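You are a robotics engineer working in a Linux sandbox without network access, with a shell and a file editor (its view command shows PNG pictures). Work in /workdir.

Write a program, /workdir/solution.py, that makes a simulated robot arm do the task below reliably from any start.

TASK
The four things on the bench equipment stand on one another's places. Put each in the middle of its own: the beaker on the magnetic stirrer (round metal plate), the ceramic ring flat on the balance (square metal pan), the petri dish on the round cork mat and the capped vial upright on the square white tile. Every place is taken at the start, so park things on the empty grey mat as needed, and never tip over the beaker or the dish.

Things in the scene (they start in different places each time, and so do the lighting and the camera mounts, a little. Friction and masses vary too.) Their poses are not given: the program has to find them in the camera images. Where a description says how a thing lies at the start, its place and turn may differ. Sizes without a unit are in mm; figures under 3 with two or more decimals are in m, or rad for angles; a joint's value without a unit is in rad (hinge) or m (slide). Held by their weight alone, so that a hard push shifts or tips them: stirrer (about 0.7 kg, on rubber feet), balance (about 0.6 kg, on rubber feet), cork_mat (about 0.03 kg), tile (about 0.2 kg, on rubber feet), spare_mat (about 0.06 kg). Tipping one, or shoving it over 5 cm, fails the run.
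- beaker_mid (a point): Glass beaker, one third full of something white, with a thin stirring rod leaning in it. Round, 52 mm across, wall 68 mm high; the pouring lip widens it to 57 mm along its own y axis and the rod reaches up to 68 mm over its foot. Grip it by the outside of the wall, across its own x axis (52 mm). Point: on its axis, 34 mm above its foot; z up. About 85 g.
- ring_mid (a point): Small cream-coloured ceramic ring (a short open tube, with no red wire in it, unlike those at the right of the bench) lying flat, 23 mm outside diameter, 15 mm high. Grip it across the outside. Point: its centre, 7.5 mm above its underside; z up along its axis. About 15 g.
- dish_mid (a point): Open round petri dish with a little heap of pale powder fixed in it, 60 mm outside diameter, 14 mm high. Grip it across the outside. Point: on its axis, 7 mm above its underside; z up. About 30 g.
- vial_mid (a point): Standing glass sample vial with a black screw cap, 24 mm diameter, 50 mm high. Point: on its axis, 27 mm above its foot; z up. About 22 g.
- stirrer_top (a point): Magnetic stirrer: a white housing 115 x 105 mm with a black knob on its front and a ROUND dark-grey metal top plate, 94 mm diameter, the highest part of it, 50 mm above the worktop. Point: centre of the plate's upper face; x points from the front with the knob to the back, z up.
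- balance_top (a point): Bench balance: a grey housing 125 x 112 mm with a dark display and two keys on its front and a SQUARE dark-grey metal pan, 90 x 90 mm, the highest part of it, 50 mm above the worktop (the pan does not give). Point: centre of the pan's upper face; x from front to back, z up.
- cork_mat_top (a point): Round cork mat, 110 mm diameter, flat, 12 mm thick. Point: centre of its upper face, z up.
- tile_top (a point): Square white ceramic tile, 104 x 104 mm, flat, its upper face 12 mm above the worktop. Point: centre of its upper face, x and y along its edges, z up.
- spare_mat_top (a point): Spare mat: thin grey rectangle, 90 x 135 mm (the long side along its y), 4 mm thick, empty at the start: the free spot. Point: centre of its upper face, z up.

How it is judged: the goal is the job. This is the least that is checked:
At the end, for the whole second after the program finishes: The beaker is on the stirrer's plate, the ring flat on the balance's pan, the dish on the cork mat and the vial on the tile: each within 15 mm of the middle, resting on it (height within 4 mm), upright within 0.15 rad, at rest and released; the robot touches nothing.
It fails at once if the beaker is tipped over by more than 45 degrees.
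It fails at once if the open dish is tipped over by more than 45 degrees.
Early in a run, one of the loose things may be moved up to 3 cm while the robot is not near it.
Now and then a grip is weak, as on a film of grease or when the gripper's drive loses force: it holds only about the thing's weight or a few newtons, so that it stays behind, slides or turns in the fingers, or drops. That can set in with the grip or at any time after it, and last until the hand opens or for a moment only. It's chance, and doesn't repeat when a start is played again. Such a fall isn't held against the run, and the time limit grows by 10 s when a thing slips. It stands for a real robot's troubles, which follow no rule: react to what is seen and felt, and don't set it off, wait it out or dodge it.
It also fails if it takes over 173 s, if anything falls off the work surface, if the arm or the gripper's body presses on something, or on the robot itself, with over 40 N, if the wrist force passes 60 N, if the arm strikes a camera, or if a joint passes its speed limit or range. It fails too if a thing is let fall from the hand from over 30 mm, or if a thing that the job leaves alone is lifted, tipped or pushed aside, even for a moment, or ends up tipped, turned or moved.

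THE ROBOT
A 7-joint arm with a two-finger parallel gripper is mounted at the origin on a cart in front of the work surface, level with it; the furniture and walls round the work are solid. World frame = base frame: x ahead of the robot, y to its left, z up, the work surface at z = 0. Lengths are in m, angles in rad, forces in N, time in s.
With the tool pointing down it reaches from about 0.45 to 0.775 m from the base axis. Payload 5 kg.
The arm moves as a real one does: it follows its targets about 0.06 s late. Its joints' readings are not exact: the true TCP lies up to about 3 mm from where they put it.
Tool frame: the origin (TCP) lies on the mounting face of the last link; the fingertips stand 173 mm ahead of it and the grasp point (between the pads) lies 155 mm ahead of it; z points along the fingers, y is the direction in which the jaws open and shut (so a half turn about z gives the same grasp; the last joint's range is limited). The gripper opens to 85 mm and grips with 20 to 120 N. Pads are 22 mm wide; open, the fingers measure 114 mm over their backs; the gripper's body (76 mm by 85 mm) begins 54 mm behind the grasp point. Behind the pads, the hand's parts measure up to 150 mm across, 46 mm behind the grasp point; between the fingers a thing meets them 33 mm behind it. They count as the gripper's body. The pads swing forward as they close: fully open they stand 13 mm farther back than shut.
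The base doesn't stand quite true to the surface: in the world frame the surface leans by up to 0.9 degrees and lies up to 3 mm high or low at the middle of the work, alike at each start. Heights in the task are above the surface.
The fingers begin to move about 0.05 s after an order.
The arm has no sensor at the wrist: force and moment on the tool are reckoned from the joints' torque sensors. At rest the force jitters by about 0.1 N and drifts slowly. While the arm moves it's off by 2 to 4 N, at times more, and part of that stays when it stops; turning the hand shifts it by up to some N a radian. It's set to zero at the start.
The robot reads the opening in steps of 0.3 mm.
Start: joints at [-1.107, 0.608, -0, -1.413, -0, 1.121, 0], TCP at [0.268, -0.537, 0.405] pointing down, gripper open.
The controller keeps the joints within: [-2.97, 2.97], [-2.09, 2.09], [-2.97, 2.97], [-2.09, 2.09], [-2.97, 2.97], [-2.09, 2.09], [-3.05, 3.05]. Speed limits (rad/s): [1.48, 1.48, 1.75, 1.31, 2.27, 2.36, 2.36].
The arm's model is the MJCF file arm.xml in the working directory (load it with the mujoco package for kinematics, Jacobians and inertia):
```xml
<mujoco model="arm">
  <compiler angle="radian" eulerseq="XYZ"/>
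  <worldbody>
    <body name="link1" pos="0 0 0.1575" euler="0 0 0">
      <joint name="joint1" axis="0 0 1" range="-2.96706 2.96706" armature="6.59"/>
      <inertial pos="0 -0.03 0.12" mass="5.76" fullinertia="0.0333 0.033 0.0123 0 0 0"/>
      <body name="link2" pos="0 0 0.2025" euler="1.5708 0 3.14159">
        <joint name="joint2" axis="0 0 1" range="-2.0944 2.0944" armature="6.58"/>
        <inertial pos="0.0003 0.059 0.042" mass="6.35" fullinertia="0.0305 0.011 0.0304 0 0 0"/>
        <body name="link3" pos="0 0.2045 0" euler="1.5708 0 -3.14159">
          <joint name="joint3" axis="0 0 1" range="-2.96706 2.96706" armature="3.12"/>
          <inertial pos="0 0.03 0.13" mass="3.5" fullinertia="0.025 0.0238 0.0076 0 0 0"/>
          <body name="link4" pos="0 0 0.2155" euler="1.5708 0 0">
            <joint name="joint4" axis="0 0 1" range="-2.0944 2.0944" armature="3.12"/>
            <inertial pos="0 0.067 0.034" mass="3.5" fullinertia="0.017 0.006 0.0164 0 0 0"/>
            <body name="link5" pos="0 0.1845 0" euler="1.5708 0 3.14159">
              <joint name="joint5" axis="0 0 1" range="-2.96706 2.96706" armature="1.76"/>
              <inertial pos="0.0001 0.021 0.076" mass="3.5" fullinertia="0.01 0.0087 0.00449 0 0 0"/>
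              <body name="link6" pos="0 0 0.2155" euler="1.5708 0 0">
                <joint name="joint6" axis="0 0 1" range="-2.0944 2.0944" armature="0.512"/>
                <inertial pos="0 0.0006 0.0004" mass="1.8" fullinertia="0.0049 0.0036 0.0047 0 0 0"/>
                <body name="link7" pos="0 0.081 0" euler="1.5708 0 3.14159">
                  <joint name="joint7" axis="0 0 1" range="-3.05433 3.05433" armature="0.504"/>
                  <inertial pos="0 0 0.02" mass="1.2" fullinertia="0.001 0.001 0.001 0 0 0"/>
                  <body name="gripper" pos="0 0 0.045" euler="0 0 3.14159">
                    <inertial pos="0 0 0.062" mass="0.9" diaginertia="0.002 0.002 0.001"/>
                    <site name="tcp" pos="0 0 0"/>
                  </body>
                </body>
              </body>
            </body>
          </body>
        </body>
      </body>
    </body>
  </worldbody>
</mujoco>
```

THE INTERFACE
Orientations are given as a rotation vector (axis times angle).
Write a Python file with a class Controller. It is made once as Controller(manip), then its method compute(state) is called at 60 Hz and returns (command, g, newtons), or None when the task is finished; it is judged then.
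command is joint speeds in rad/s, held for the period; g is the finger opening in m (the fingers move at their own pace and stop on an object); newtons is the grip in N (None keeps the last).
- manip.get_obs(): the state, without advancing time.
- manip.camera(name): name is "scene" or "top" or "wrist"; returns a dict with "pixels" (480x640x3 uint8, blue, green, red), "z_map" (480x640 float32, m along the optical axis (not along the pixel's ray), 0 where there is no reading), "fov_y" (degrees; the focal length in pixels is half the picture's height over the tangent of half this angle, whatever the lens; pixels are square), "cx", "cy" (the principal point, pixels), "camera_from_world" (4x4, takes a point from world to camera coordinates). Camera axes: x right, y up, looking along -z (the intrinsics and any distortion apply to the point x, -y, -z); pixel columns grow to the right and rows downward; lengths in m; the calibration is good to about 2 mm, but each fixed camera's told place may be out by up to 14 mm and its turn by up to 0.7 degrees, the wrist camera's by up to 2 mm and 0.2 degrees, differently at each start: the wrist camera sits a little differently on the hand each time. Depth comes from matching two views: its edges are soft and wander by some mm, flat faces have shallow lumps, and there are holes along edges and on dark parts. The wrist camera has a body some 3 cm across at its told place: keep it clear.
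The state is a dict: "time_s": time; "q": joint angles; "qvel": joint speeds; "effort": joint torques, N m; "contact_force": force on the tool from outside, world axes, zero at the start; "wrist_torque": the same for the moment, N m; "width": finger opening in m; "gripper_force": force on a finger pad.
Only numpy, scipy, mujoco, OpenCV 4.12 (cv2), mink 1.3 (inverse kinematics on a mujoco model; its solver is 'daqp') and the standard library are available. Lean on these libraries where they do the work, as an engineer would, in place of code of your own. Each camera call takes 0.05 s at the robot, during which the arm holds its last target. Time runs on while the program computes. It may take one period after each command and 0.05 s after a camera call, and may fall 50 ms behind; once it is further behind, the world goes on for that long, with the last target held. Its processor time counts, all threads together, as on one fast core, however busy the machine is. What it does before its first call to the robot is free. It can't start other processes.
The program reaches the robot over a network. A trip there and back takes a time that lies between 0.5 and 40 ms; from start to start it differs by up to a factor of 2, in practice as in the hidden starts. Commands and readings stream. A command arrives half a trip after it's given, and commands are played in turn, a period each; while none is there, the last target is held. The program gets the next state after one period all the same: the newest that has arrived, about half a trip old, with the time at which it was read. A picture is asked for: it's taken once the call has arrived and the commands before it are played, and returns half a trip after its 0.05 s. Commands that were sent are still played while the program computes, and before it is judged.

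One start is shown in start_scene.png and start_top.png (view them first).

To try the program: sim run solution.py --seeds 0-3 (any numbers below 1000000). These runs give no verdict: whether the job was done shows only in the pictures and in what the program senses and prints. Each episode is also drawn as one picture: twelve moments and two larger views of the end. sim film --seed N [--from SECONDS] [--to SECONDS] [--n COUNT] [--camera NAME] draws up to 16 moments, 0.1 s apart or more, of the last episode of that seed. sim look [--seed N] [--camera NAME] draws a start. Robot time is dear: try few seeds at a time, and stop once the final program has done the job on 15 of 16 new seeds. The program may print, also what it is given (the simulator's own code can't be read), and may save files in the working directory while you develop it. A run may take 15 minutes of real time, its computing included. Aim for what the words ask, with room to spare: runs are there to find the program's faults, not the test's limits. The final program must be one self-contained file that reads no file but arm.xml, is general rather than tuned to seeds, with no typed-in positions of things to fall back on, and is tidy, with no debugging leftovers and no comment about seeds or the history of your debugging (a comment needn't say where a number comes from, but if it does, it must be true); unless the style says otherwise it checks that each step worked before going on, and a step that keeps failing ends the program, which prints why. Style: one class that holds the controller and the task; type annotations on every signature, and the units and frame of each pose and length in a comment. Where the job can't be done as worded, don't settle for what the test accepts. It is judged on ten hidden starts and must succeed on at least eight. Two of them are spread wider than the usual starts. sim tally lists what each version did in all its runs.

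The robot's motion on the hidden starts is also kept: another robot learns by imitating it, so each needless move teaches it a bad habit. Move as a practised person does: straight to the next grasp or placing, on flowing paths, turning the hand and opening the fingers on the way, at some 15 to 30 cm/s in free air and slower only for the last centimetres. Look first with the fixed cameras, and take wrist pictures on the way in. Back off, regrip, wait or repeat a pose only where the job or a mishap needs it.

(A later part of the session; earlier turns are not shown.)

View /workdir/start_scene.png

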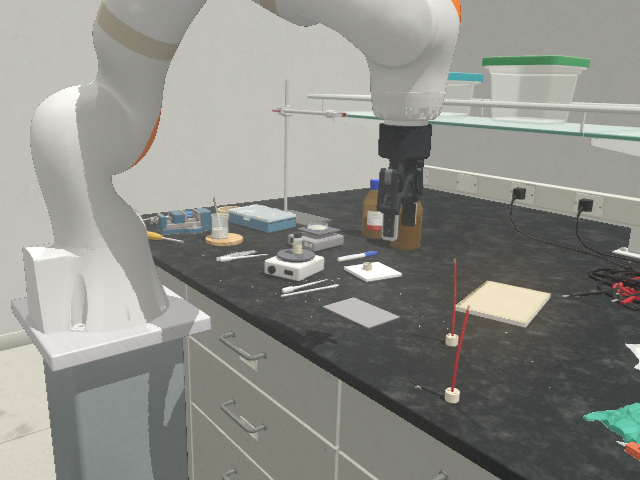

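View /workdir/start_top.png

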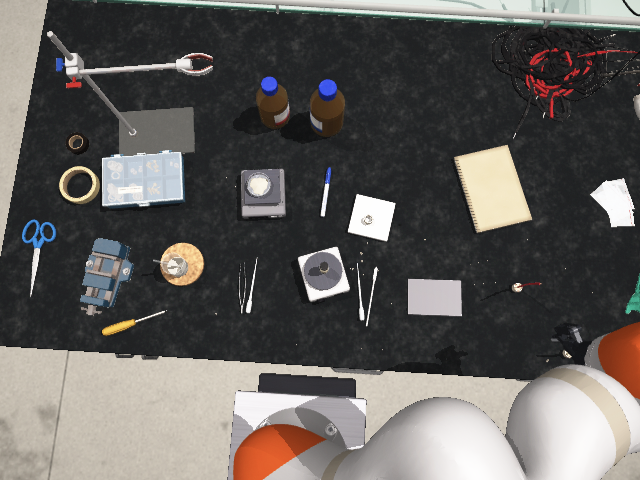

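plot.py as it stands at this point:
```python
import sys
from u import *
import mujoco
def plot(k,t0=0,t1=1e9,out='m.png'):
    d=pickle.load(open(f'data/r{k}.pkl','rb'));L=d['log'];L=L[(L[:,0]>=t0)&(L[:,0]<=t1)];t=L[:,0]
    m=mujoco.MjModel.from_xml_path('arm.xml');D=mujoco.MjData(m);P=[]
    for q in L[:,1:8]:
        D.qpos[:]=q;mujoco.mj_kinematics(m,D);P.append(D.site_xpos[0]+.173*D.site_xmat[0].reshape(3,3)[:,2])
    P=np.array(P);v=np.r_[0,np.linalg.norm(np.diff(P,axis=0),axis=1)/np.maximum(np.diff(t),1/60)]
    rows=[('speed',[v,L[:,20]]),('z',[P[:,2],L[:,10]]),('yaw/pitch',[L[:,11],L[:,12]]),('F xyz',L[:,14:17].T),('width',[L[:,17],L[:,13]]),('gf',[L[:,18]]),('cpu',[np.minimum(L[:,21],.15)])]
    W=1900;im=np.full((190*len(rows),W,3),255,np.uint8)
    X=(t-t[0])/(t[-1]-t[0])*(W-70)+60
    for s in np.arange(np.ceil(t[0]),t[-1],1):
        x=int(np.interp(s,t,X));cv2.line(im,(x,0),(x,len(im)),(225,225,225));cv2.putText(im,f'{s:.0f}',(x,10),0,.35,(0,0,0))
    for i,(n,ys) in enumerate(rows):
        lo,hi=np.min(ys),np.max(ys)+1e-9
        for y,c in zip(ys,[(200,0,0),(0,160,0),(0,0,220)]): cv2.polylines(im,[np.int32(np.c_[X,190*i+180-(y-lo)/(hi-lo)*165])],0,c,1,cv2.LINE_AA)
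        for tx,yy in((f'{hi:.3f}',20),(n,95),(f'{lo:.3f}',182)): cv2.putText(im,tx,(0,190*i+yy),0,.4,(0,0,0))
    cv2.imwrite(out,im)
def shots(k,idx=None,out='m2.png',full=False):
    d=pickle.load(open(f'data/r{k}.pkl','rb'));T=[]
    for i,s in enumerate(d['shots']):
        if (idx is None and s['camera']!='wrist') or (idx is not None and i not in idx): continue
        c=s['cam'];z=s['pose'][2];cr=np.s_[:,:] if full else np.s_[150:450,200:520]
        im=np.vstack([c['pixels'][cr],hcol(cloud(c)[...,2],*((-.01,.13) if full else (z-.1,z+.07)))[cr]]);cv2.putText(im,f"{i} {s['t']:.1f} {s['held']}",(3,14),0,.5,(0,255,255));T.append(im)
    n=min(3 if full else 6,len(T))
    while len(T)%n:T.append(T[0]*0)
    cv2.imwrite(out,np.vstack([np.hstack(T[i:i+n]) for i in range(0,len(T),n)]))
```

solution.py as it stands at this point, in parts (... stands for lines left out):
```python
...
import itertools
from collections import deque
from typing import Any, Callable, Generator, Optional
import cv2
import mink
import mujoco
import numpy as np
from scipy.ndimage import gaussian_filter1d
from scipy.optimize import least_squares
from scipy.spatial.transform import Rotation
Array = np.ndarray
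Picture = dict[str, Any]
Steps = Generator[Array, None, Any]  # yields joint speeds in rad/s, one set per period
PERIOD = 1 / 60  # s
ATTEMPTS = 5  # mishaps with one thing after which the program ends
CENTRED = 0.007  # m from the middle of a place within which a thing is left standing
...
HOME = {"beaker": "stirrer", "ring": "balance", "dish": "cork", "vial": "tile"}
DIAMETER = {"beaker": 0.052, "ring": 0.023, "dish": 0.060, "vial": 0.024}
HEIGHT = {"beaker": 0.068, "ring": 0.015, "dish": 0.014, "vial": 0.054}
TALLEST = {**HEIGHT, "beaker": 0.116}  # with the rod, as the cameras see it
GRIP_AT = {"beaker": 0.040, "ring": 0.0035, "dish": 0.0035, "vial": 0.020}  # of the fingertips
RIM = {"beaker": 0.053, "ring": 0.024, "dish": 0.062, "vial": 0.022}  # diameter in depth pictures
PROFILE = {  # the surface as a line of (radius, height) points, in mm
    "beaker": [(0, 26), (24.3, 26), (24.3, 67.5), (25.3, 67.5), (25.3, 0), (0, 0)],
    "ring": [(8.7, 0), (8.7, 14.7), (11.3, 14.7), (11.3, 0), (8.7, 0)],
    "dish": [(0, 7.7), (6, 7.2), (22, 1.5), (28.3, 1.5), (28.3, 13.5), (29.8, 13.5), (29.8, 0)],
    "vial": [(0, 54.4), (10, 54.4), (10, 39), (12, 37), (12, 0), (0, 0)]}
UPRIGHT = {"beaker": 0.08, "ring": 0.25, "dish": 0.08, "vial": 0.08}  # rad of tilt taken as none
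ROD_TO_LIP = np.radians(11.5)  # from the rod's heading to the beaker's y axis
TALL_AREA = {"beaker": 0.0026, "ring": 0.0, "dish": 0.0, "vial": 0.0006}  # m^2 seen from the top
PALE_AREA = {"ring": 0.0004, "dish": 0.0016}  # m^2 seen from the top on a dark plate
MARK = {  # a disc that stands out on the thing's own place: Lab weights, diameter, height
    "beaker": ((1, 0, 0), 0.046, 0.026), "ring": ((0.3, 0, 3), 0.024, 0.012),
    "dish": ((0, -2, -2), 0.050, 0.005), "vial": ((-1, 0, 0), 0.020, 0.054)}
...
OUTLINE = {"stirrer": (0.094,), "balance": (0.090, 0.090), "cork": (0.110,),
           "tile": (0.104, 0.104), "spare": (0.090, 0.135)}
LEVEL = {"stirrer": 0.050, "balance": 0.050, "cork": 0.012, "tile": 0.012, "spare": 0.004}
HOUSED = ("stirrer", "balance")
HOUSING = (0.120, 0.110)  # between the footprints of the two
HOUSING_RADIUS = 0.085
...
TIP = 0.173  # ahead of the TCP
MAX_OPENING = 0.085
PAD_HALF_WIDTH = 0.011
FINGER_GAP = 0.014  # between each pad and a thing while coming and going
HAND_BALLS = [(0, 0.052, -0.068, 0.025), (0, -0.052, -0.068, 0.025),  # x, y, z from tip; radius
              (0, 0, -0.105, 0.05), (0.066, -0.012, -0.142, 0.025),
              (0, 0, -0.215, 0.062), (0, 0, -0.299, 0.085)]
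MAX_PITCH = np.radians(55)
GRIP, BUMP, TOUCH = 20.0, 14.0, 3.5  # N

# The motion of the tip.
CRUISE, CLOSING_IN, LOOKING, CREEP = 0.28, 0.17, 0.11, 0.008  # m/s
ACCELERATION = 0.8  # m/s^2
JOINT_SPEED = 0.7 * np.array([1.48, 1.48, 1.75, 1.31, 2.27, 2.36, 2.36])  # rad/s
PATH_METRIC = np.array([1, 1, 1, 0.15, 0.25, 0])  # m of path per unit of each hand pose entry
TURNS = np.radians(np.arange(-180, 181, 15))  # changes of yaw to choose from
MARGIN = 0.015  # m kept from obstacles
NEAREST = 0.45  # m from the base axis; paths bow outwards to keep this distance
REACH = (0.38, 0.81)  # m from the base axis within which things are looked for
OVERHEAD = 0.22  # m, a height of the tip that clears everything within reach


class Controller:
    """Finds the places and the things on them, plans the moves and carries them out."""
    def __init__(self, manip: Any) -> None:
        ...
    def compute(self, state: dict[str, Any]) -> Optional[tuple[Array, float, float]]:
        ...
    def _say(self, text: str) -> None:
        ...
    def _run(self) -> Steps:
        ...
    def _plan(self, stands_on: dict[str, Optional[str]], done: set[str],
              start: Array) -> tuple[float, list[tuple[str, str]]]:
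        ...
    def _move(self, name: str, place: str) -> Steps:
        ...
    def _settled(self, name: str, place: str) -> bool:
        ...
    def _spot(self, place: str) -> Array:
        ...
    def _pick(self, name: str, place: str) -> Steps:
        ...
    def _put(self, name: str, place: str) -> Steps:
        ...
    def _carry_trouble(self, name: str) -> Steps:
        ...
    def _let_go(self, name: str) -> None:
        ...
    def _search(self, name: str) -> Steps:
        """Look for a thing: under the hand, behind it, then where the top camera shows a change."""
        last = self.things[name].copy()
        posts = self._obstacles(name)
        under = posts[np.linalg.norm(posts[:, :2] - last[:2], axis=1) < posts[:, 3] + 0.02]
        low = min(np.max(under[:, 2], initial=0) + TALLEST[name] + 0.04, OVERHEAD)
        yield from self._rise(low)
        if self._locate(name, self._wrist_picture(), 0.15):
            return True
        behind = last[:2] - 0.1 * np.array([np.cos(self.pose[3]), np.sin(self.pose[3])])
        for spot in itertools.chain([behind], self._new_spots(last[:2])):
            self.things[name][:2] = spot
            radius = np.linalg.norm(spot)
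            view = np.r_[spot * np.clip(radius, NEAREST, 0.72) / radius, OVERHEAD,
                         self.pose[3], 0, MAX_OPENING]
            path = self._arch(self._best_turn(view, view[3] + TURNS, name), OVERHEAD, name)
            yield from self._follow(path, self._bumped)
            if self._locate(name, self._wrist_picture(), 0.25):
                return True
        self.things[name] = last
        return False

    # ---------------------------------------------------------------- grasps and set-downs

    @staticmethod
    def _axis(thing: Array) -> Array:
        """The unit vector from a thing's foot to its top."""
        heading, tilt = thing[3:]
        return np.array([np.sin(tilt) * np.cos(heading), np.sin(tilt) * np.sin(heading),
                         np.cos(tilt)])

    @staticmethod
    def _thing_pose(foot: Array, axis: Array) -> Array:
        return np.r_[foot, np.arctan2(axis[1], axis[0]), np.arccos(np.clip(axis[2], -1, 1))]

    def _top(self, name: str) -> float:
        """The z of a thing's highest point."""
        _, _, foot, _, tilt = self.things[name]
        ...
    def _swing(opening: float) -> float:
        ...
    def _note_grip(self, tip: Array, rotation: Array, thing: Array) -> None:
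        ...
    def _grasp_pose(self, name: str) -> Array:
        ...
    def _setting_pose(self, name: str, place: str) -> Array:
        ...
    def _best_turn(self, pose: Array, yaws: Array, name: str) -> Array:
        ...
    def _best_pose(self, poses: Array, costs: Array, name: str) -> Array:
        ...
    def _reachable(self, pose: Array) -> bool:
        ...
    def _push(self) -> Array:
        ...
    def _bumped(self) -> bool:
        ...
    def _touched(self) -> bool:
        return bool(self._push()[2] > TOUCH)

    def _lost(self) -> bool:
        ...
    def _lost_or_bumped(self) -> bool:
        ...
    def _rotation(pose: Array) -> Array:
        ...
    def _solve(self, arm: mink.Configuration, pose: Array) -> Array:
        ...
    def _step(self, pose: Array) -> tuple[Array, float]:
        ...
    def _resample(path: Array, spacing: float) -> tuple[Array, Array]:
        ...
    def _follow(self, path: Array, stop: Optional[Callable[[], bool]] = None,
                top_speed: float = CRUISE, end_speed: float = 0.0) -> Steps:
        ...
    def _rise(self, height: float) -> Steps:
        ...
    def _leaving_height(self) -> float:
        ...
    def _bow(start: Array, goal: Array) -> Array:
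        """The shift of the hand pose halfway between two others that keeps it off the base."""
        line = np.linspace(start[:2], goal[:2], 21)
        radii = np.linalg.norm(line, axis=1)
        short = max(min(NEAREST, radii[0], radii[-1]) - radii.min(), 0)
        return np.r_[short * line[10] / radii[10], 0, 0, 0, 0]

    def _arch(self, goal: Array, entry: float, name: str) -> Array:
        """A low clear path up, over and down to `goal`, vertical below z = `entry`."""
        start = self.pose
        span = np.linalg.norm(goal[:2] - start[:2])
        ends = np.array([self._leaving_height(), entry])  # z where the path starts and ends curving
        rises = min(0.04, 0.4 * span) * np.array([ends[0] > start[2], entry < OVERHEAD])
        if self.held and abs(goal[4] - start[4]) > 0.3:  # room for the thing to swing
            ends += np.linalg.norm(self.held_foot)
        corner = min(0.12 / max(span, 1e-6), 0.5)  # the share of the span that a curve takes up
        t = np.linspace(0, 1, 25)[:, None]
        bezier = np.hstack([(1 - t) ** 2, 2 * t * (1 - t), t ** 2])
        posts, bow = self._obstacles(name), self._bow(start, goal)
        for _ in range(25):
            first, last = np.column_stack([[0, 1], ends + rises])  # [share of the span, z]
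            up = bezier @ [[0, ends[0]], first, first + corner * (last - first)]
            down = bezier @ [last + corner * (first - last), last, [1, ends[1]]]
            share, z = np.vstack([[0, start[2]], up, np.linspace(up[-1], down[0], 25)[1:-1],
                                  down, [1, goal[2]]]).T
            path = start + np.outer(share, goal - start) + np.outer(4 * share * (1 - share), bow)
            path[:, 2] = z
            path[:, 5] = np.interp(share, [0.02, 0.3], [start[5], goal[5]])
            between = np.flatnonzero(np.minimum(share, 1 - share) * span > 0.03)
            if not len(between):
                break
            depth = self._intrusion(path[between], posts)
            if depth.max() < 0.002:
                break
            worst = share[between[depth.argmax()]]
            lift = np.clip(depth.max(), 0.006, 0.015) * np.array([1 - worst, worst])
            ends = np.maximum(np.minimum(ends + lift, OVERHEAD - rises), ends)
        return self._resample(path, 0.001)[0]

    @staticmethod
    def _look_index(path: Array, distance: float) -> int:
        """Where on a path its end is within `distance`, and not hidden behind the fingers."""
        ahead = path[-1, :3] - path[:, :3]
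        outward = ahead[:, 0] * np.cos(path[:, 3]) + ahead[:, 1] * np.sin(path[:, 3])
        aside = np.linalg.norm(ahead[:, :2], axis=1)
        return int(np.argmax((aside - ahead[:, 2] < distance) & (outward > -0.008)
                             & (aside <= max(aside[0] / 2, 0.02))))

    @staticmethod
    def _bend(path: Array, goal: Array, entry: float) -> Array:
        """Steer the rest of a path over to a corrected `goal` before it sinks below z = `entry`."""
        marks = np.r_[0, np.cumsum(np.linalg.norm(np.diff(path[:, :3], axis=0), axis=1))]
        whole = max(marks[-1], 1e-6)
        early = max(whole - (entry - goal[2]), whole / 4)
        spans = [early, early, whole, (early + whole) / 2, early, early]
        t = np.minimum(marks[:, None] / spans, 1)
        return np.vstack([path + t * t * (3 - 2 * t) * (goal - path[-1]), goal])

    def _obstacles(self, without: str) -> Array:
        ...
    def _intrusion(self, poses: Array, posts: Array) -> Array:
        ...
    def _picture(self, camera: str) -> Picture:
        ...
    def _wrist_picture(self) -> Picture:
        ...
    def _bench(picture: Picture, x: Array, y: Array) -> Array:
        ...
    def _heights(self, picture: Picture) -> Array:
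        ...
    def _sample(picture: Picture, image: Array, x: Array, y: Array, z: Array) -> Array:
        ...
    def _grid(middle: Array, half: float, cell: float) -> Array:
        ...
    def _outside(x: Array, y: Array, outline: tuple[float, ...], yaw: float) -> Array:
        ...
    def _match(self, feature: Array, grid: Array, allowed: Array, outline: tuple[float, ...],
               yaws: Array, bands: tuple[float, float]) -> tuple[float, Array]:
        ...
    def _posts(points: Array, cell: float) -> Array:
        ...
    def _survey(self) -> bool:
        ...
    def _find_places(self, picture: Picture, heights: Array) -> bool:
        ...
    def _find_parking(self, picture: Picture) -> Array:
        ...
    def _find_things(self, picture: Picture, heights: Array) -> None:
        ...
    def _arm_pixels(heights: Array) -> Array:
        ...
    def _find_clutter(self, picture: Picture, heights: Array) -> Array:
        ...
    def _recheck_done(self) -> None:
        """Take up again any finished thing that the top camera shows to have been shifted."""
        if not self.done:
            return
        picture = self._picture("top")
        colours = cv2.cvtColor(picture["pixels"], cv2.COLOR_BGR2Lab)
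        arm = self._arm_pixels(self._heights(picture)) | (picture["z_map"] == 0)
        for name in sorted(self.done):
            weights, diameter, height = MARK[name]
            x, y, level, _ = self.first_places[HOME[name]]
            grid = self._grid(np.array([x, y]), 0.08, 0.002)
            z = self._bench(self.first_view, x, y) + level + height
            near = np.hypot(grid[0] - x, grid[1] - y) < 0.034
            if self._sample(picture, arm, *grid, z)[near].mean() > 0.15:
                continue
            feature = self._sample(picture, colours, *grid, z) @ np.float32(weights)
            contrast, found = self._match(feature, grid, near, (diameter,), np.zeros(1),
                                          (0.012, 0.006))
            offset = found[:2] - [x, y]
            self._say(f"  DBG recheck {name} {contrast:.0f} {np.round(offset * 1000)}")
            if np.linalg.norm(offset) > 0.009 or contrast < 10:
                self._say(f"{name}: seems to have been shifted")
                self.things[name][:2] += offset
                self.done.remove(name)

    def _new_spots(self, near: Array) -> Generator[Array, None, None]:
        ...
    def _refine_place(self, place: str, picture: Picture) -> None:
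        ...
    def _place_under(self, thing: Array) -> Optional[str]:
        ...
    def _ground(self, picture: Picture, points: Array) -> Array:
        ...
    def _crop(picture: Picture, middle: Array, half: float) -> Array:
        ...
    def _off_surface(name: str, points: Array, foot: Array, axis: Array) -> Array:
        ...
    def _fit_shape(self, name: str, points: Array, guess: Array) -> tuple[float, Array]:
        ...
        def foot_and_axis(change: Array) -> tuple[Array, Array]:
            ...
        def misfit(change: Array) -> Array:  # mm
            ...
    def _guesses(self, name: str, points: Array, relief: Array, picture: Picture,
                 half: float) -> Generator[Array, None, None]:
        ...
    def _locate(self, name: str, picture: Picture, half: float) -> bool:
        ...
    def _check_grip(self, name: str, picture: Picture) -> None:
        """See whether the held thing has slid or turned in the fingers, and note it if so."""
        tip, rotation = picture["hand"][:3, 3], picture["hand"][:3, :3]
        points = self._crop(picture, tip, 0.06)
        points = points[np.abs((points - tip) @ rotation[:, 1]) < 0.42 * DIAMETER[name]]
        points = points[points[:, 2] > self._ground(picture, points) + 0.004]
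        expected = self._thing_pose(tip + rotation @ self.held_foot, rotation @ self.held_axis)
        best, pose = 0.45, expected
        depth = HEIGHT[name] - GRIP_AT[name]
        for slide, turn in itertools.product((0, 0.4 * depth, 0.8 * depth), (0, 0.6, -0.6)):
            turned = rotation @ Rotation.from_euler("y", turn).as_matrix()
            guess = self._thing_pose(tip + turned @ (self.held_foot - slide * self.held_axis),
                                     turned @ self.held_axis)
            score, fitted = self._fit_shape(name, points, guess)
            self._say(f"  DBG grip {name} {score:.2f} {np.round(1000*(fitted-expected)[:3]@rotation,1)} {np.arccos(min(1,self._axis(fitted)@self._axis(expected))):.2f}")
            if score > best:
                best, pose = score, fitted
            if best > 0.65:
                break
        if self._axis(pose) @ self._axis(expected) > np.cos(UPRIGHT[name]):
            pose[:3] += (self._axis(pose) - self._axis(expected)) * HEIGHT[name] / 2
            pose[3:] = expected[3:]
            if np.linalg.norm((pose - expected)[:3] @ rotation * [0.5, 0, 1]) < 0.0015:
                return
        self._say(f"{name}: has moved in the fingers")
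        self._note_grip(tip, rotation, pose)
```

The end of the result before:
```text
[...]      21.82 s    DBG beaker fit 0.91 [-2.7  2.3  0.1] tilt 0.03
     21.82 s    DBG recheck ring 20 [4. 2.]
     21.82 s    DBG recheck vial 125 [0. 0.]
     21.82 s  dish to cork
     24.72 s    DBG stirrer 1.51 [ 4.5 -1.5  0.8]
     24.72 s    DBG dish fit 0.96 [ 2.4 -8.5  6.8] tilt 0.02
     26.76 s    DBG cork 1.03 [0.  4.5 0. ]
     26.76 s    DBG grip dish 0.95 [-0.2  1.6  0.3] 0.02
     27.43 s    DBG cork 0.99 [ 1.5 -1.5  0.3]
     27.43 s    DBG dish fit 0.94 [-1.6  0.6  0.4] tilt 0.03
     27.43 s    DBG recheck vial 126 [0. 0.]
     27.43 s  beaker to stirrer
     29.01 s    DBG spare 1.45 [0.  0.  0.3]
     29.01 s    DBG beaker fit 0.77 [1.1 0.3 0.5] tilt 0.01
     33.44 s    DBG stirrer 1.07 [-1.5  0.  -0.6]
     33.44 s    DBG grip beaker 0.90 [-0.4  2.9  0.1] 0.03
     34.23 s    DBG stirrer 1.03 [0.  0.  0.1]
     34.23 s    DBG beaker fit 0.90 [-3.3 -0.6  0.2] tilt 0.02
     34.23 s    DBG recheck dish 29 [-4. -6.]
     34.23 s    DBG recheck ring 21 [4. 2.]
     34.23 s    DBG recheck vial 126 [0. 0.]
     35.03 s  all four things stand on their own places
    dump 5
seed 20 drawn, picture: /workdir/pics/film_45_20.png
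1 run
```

```bash
cd /workdir; python -c "
from plot import *
plot(3,0,20)"
```

View /workdir/m.png

View /workdir/pics/film_44_27.png

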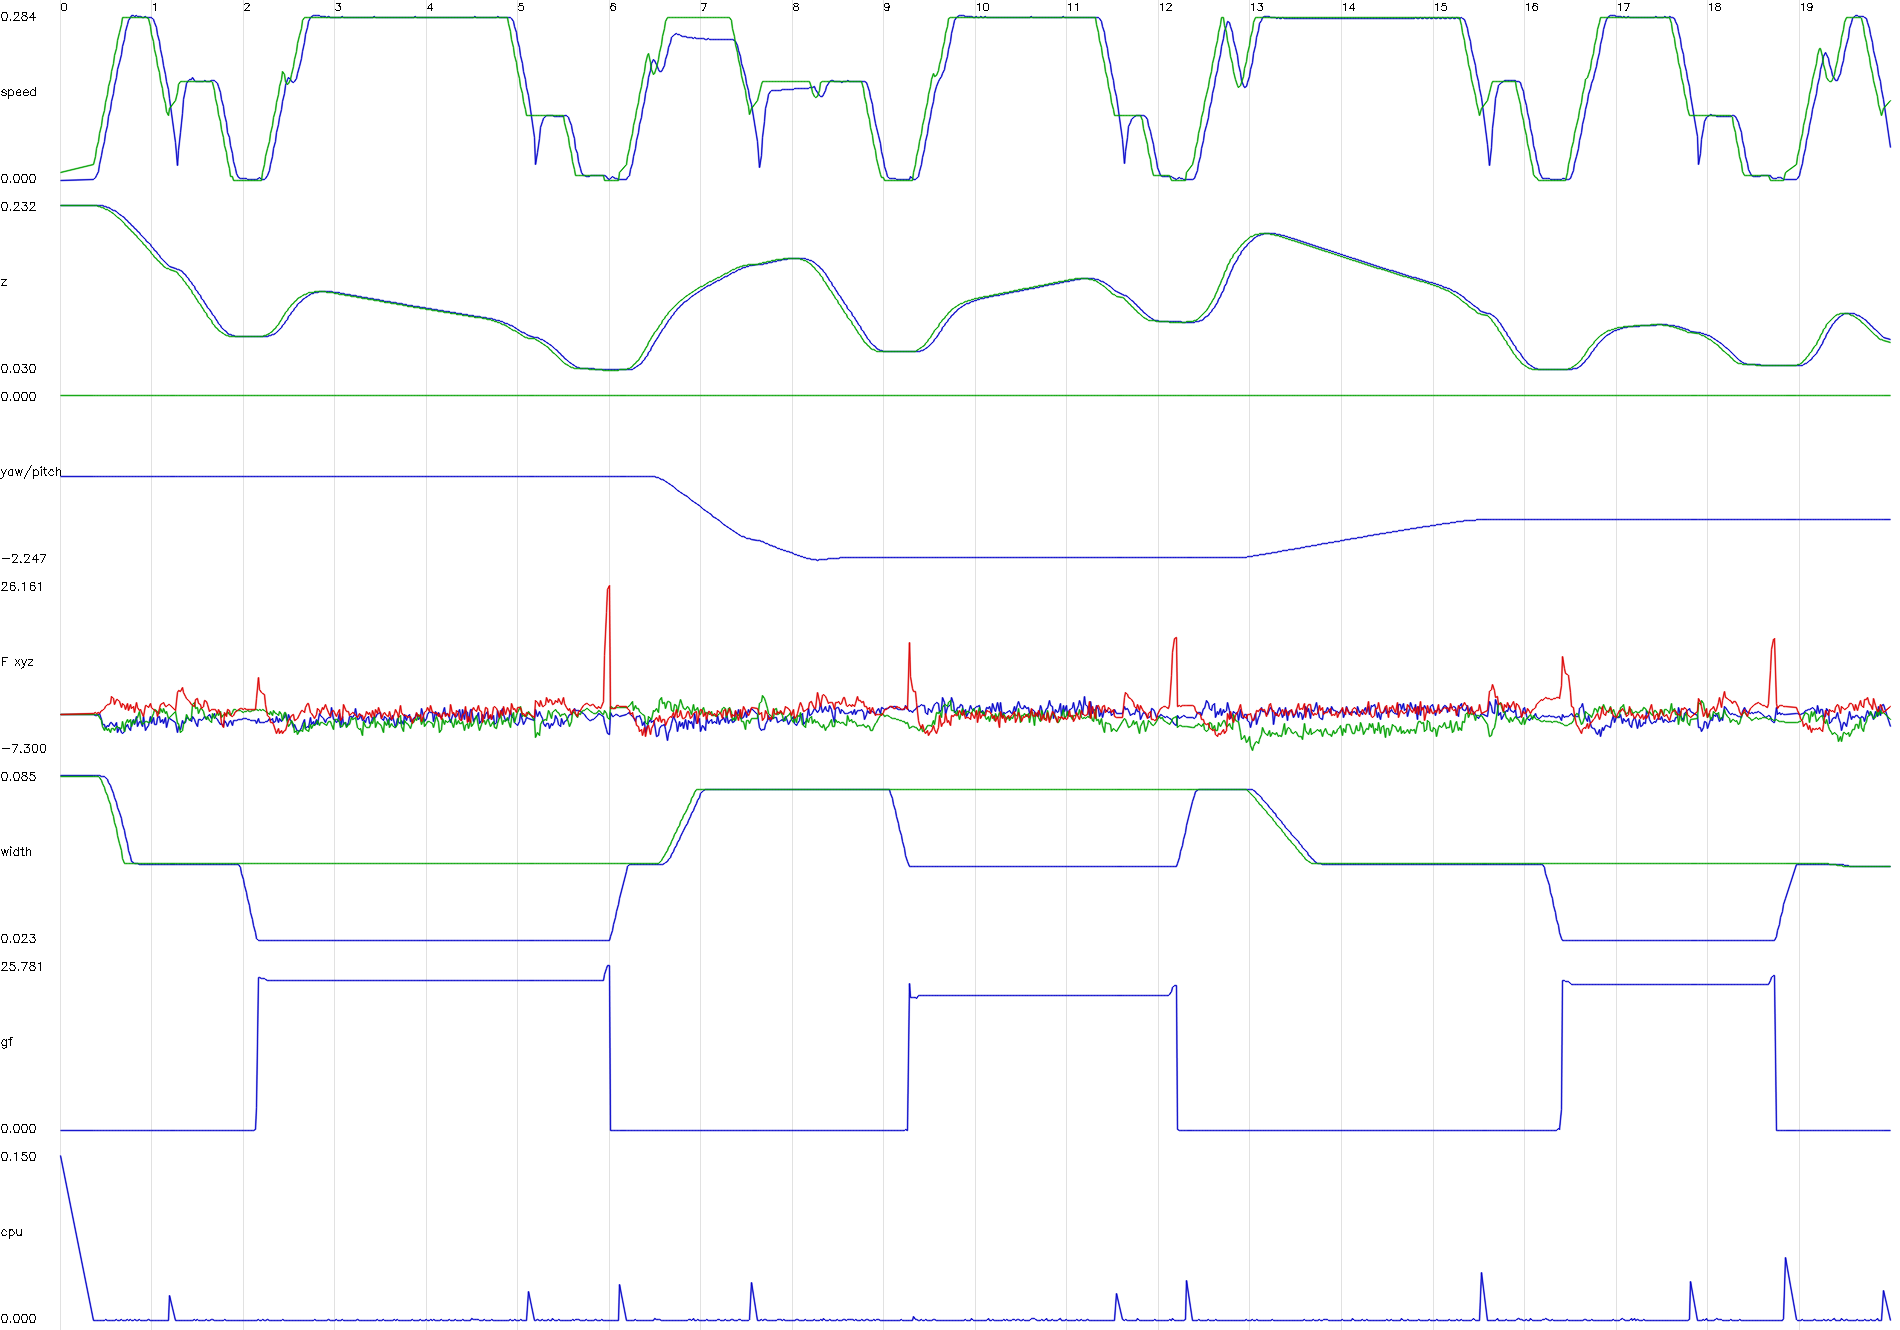

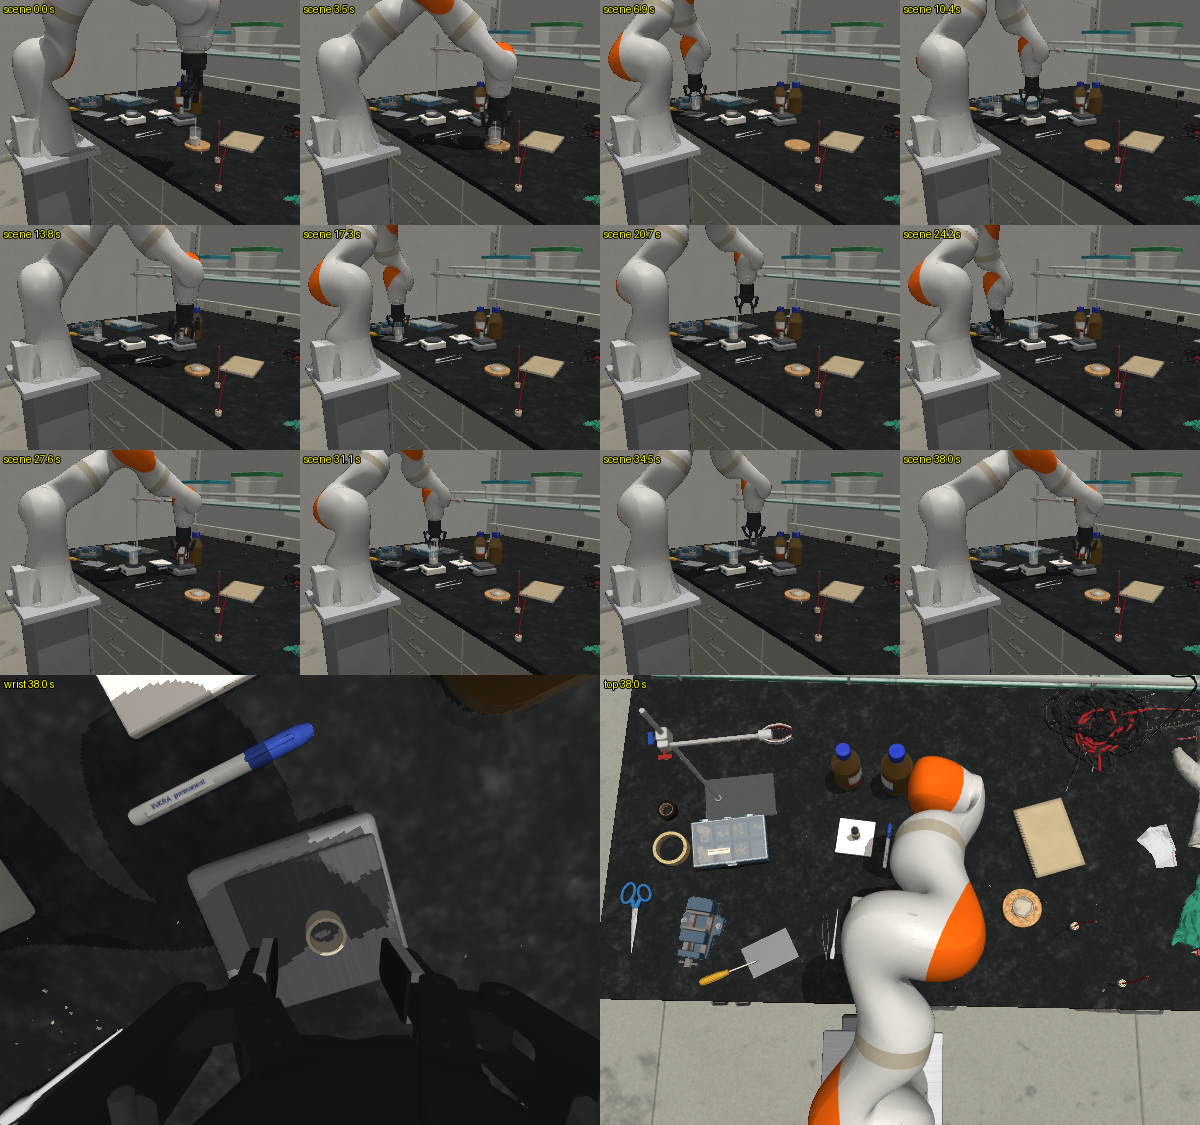

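```bash
cd /workdir; python - <<'E'
s=open('solution.py').read()
a=s.index("    def _arch(");b=s.index("    @staticmethod\n    def _look_index")
s=s[:a]+'''    def _arch(self, goal: Array, entry: float, name: str) -> Array:
        """A short clear path up, across and down to `goal`, vertical below z = `entry`."""
        start, posts = self.pose, self._obstacles(name)
        across = goal[:2] - start[:2]
        span = np.linalg.norm(across)
        bow = self._bow(start, goal)
        path, lift = self._arch_over(goal, entry, bow, posts)
        if lift > 0.03 and span > 0.2:  # something tall is in the way: going round may be shorter
            for side in (0.05, -0.05, 0.1, -0.1):
                aside = bow + np.r_[-across[1], across[0], 0, 0, 0, 0] * side / span
                if NEAREST < np.linalg.norm(start[:2] + across / 2 + aside[:2]) < FARTHEST:
                    other, _ = self._arch_over(goal, entry, aside, posts)
                    path = other if len(other) < len(path) else path
        return path

    def _arch_over(self, goal: Array, entry: float, bow: Array,
                   posts: Array) -> tuple[Array, float]:
        """An arch in 1 mm steps, raised until it clears the obstacles, and by how much it was."""
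        start = self.pose
        span = np.linalg.norm(goal[:2] - start[:2])
        lowest = np.array([self._leaving_height(), entry])  # z where the curving starts and ends
        rises = min(0.04, 0.4 * span) * np.array([lowest[0] > start[2], entry < OVERHEAD])
        if self.held and abs(goal[4] - start[4]) > 0.3:  # room for the thing to swing
            lowest += np.linalg.norm(self.held_foot)
        corner = min(0.12 / max(span, 1e-6), 0.5)  # the share of the span that a curve takes up
        t = np.linspace(0, 1, 25)[:, None]
        bezier = np.hstack([(1 - t) ** 2, 2 * t * (1 - t), t ** 2])
        ends = lowest
        for _ in range(20):
            first, last = np.column_stack([[0, 1], ends + rises])  # [share of the span, z]
            up = bezier @ [[0, ends[0]], first, first + corner * (last - first)]
            down = bezier @ [last + corner * (first - last), last, [1, ends[1]]]
            share, z = np.vstack([[0, start[2]], up, np.linspace(up[-1], down[0], 49)[1:-1],
                                  down, [1, goal[2]]]).T
            path = start + np.outer(share, goal - start) + np.outer(4 * share * (1 - share), bow)
            path[:, 2] = z
            path[:, 5] = np.interp(share, [0.02, 0.3], [start[5], goal[5]])
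            between = np.flatnonzero(np.minimum(share, 1 - share) * span > 0.025)[::2]
            depth = self._intrusion(path[between], posts) if len(between) else np.zeros(1)
            if depth.max() < 0.002:
                break
            worst = share[between[depth.argmax()]]
            lift = np.clip(depth.max(), 0.008, 0.02) * np.array([1 - worst, worst])
            ends = np.maximum(np.minimum(ends + lift, OVERHEAD - rises), ends)
        return self._resample(path, 0.001)[0], float(np.max(ends - lowest))

'''+s[b:]
s=s.replace("NEAREST = 0.45  # m from the base axis; paths bow outwards to keep this distance","NEAREST, FARTHEST = 0.45, 0.72  # m from the base axis, between which paths keep on the way")
s=s.replace("np.clip(radius, NEAREST, 0.72)","np.clip(radius, NEAREST, FARTHEST)")
s=s.replace("""        return bool(self._push()[2] > TOUCH)""","""        lift = np.array(self.forces)[-8:, 2]
        return bool(lift[-1] - np.median(lift) > TOUCH)""")
s=s.replace("GRIP, BUMP, TOUCH = 20.0, 14.0, 3.5","GRIP, BUMP, TOUCH = 20.0, 14.0, 3.0")
s=s.replace("np.linalg.norm(offset) > 0.009 or contrast < 10","np.linalg.norm(offset) > 0.01 or contrast < 8")
s=s.replace('has moved in the fingers','sits differently in the fingers than expected')
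open('solution.py','w').write(s)
E
cat > droptail.py <<'E'

_Log = Controller
class Controller(_Log):
    todo = dict(DROPS)
    def compute(s, st):
        r=super().compute(st)
        if r is None: return r
        if not hasattr(s,'n'): s.n=0; s.open=0; s.todo=dict(DROPS)
        s.n = s.n+1 if s.held and st['gripper_force']>0 else (s.n if s.held else 0)
        if s.held in s.todo and s.n>=s.todo[s.held][0]*60:
            s.open=s.todo.pop(s.held)[1]; s.w=st['width']; s._say(f'INJECT {s.held} at {s.pose.round(3)}')
        if s.open:
            s.open-=1; return r[0], s.w+0.006, r[2]
        return r
E
cat > drop.sh <<'E'
(echo "DROPS=$2"; cat solution.py devtail.py droptail.py) > devdrop.py; sim run devdrop.py --seeds $1
E
sh drop.sh 3 "dict(vial=(1.0,8),ring=(0.9,8),dish=(0.8,8),beaker=(0.22,8))" | grep -v "DBG recheck"
```

```text
seed 3: stopped at 40.53 s: the program stopped with an error, or used up its computing time (40.53 s, 0.23 s of it while the program computed)
  peaks (forces smoothed over 0.04 s; joint_speed as a share of its limit): {'wrist_N': 50.35, 'joint_speed': 0.71}
  printed:
    Traceback (most recent call last):
      File "/workdir/devdrop.py", line 1090, in compute
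        r=super().compute(st)
      File "/workdir/devdrop.py", line 1083, in compute
        pickle.dump(dict(log=np.array(s.log),shots=s.shots,notes=s.notes),open(f'data/r{k}.pkl','wb'))
        ~~~~~~~~~~~^^^^^^^^^^^^^^^^^^^^^^^^^^^^^^^^^^^^^^^^^^^^^^^^^^^^^^^^^^^^^^^^^^^^^^^^^^^^^^^^^^^
    OSError: [Errno 27] File too large
      0.00 s  ring to spare
      1.49 s    DBG cork 1.37 [-4.5 10.5  0. ]
      1.49 s    DBG ring template 0.0 0.72
      1.49 s    DBG ring fit 0.89 [-2.4  0.7 -0.5] tilt 0.03
      3.27 s  INJECT ring at [ 0.535 -0.259  0.062 -1.107  0.     0.051]
      3.55 s  ring: slipped from the fingers
      3.55 s    DBG ring template 0.0 0.75
      3.55 s    DBG ring fit 0.87 [-28.8 -43.8 -49.7] tilt 0.73
      3.55 s    DBG ring template 1.6 0.73
      3.55 s    DBG ring fit 0.89 [-28.4 -43.9 -49.8] tilt 0.75
      4.55 s    DBG ring template 0.0 0.82
      4.55 s    DBG ring fit 0.93 [ 5.4 -0.4 -7.1] tilt 0.03
      6.58 s    DBG spare 1.27 [ 1.5 -4.5 -0.1]
      6.58 s    DBG grip ring 0.87 [0.3 1.5 0.2] 0.04
      7.32 s    DBG spare 1.05 [0.  0.  0.1]
      7.32 s    DBG ring template 0.0 0.72
      7.32 s    DBG ring fit 0.93 [ 0.7 -1.7  0.5] tilt 0.01
      7.32 s  dish to cork
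      9.46 s    DBG balance 1.54 [6.  0.  0.6]
      9.46 s    DBG dish template 0.0 0.67
      9.46 s    DBG dish fit 0.93 [ 3.1 -3.3  6.4] tilt 0.00
     11.12 s  INJECT dish at [ 0.442  0.154  0.103  0.07  -0.     0.085]
     11.47 s  dish: slipped from the fingers
     11.71 s    DBG dish template 0.0 0.68
     11.71 s    DBG dish fit 0.89 [ -4.8  43.5 -93.8] tilt 0.07
     12.18 s    DBG dish template 0.0 0.66
     12.18 s    DBG dish fit 0.92 [-0.3  1.4  3.1] tilt 0.08
     15.61 s    DBG cork 1.05 [ 0.  -1.5 -0.2]
     15.61 s    DBG grip dish 0.96 [-0.5  0.8 -1.7] 0.08
     15.61 s  dish: sits differently in the fingers than expected
     16.44 s    DBG cork 0.93 [0.  0.  0.7]
     16.44 s    DBG dish template 0.0 0.69
     16.44 s    DBG dish fit 0.93 [-0.9 -1.2 -0.4] tilt 0.01
     16.44 s  ring to balance
     17.98 s    DBG spare 1.49 [-1.5  1.5 -0.4]
     17.98 s    DBG ring template 0.0 0.80
     17.98 s    DBG ring fit 0.95 [-2.1  1.6 -0.8] tilt 0.03
     21.08 s    DBG balance 1.17 [-1.5  1.5 -0.2]
     21.08 s    DBG grip ring 0.87 [ 1.1  1.2 -0.1] 0.03
     21.88 s    DBG balance 0.99 [0.  0.  0.4]
     21.88 s    DBG ring template 0.0 0.75
     21.88 s    DBG ring fit 0.92 [ 0.3 -2.4  1.2] tilt 0.03
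     21.88 s  vial to spare
     23.08 s    DBG stirrer 1.59 [ 3.  -4.5  0.5]
     23.08 s    DBG vial template 0.0 0.86
     23.08 s    DBG vial fit 0.91 [5.8 0.1 3.3] tilt 0.02
     25.12 s  INJECT vial at [ 0.627 -0.082  0.076 -0.454  0.     0.052]
     25.26 s    DBG spare 1.37 [1.5 0.  0.2]
     25.26 s    DBG grip vial 0.64 [ 1.3  2.4 10.8] 0.11
     25.26 s    DBG grip vial 0.68 [ 10.    6.2 -17.4] 1.63
     25.26 s  vial: sits differently in the fingers than expected
     25.46 s  vial: slipped from the fingers
     25.82 s    DBG spare 1.49 [ 0.  -1.5 -0. ]
     25.82 s    DBG vial template 0.0 0.88
     25.82 s    DBG vial fit 0.90 [  6.1 -22.2 -67.3] tilt 0.01
     26.04 s    DBG spare 1.46 [0.  1.5 0. ]
     26.04 s    DBG vial template 0.0 0.85
     26.04 s    DBG vial fit 0.92 [-0.5 -0.   0.1] tilt 0.01
     27.32 s    DBG spare 1.11 [ 0.   0.  -0.2]
     27.32 s    DBG grip vial 0.96 [-0.1  1.9 -0.1] 0.01
     28.03 s    DBG spare 1.24 [0.  0.  0.2]
     28.03 s    DBG vial template 0.0 0.78
     28.03 s    DBG vial fit 0.95 [-0.9 -2.   0.5] tilt 0.01
     28.03 s  beaker to stirrer
     29.07 s    DBG tile 1.12 [ 1.5 -3.   0.3]
     29.07 s    DBG beaker template 0.0 0.66
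     29.07 s    DBG beaker fit 0.81 [-7.3 -2.7  1.1] tilt 0.03
     31.03 s  INJECT beaker at [ 0.7    0.113  0.062 -0.714  0.     0.08 ]
     31.37 s  beaker: slipped from the fingers
     31.92 s    DBG tile 1.62 [1.5 0.  0.5]
     31.92 s    DBG beaker template 0.0 0.69
     31.92 s    DBG beaker fit 0.80 [ 35.5  15.8 -62.5] tilt 0.00
     32.20 s    DBG tile 1.54 [ 0.  0. -0.]
     32.20 s    DBG beaker template 0.0 0.63
     32.20 s    DBG beaker fit 0.81 [0.5 0.3 0.4] tilt 0.00
     34.42 s    DBG stirrer 1.07 [-1.5  1.5 -0.3]
     34.42 s    DBG grip beaker 0.88 [-0.8  3.5 -0.8] 0.03
     35.33 s    DBG stirrer 1.04 [0.  0.  0.1]
     35.33 s    DBG beaker template 0.0 0.70
     35.33 s    DBG beaker fit 0.91 [-2.4 -0.5  0.9] tilt 0.02
     35.33 s  vial to tile
     36.76 s    DBG spare 1.51 [ 0.   0.  -0.2]
     36.76 s    DBG vial template 0.0 0.70
     36.76 s    DBG vial fit 0.89 [-0.5 -0.1 -0.1] tilt 0.01
     38.93 s    DBG tile 1.10 [0.  1.5 0.3]
     38.93 s    DBG grip vial 0.97 [-0.6  1.6 -0.4] 0.01
     39.92 s    DBG tile 1.25 [1.5 0.  0.5]
     39.92 s    DBG vial template 0.0 0.78
     39.92 s    DBG vial fit 0.94 [-1.8 -1.4  0.9] tilt 0.02
     40.53 s  all four things stand on their own places
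    dump 6
seed 3 drawn, picture: /workdir/pics/film_46_3.png
1 run
```

```bash
cd /workdir; ls -la data/r6.pkl; rm data/r6.pkl; python - <<'E'
s=open('devtail.py').read()
s=s.replace("            pickle.dump(dict(","""            for h in s.shots:
                c=h['cam'];c['pixels']=cv2.imencode('.jpg',c['pixels'])[1];c['z_map']=cv2.imencode('.png',np.uint16(np.clip(c['z_map']*2e4,0,65535)))[1]
            pickle.dump(dict(""")
open('devtail.py','w').write(s)
s=open('u.py').read()
s+='''
def load(k):
    d=pickle.load(open(f'data/r{k}.pkl','rb'))
    for h in d['shots']:
        c=h['cam']
        if c['pixels'].ndim<3: c['pixels']=cv2.imdecode(c['pixels'],1);c['z_map']=np.float32(cv2.imdecode(c['z_map'],-1))/2e4
    return d
'''
open('u.py','w').write(s)
s=open('plot.py').read().replace("pickle.load(open(f'data/r{k}.pkl','rb'))","load(k)");open('plot.py','w').write(s)
E
sim film --seed 3 --from 11 --to 14 --n 12 --camera wrist
```

```text
-rw-r--r-- 1 agent agent 67108864 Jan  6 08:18 data/r6.pkl
picture: /workdir/pics/part_0_3.png
```

View /workdir/pics/part_0_3.png

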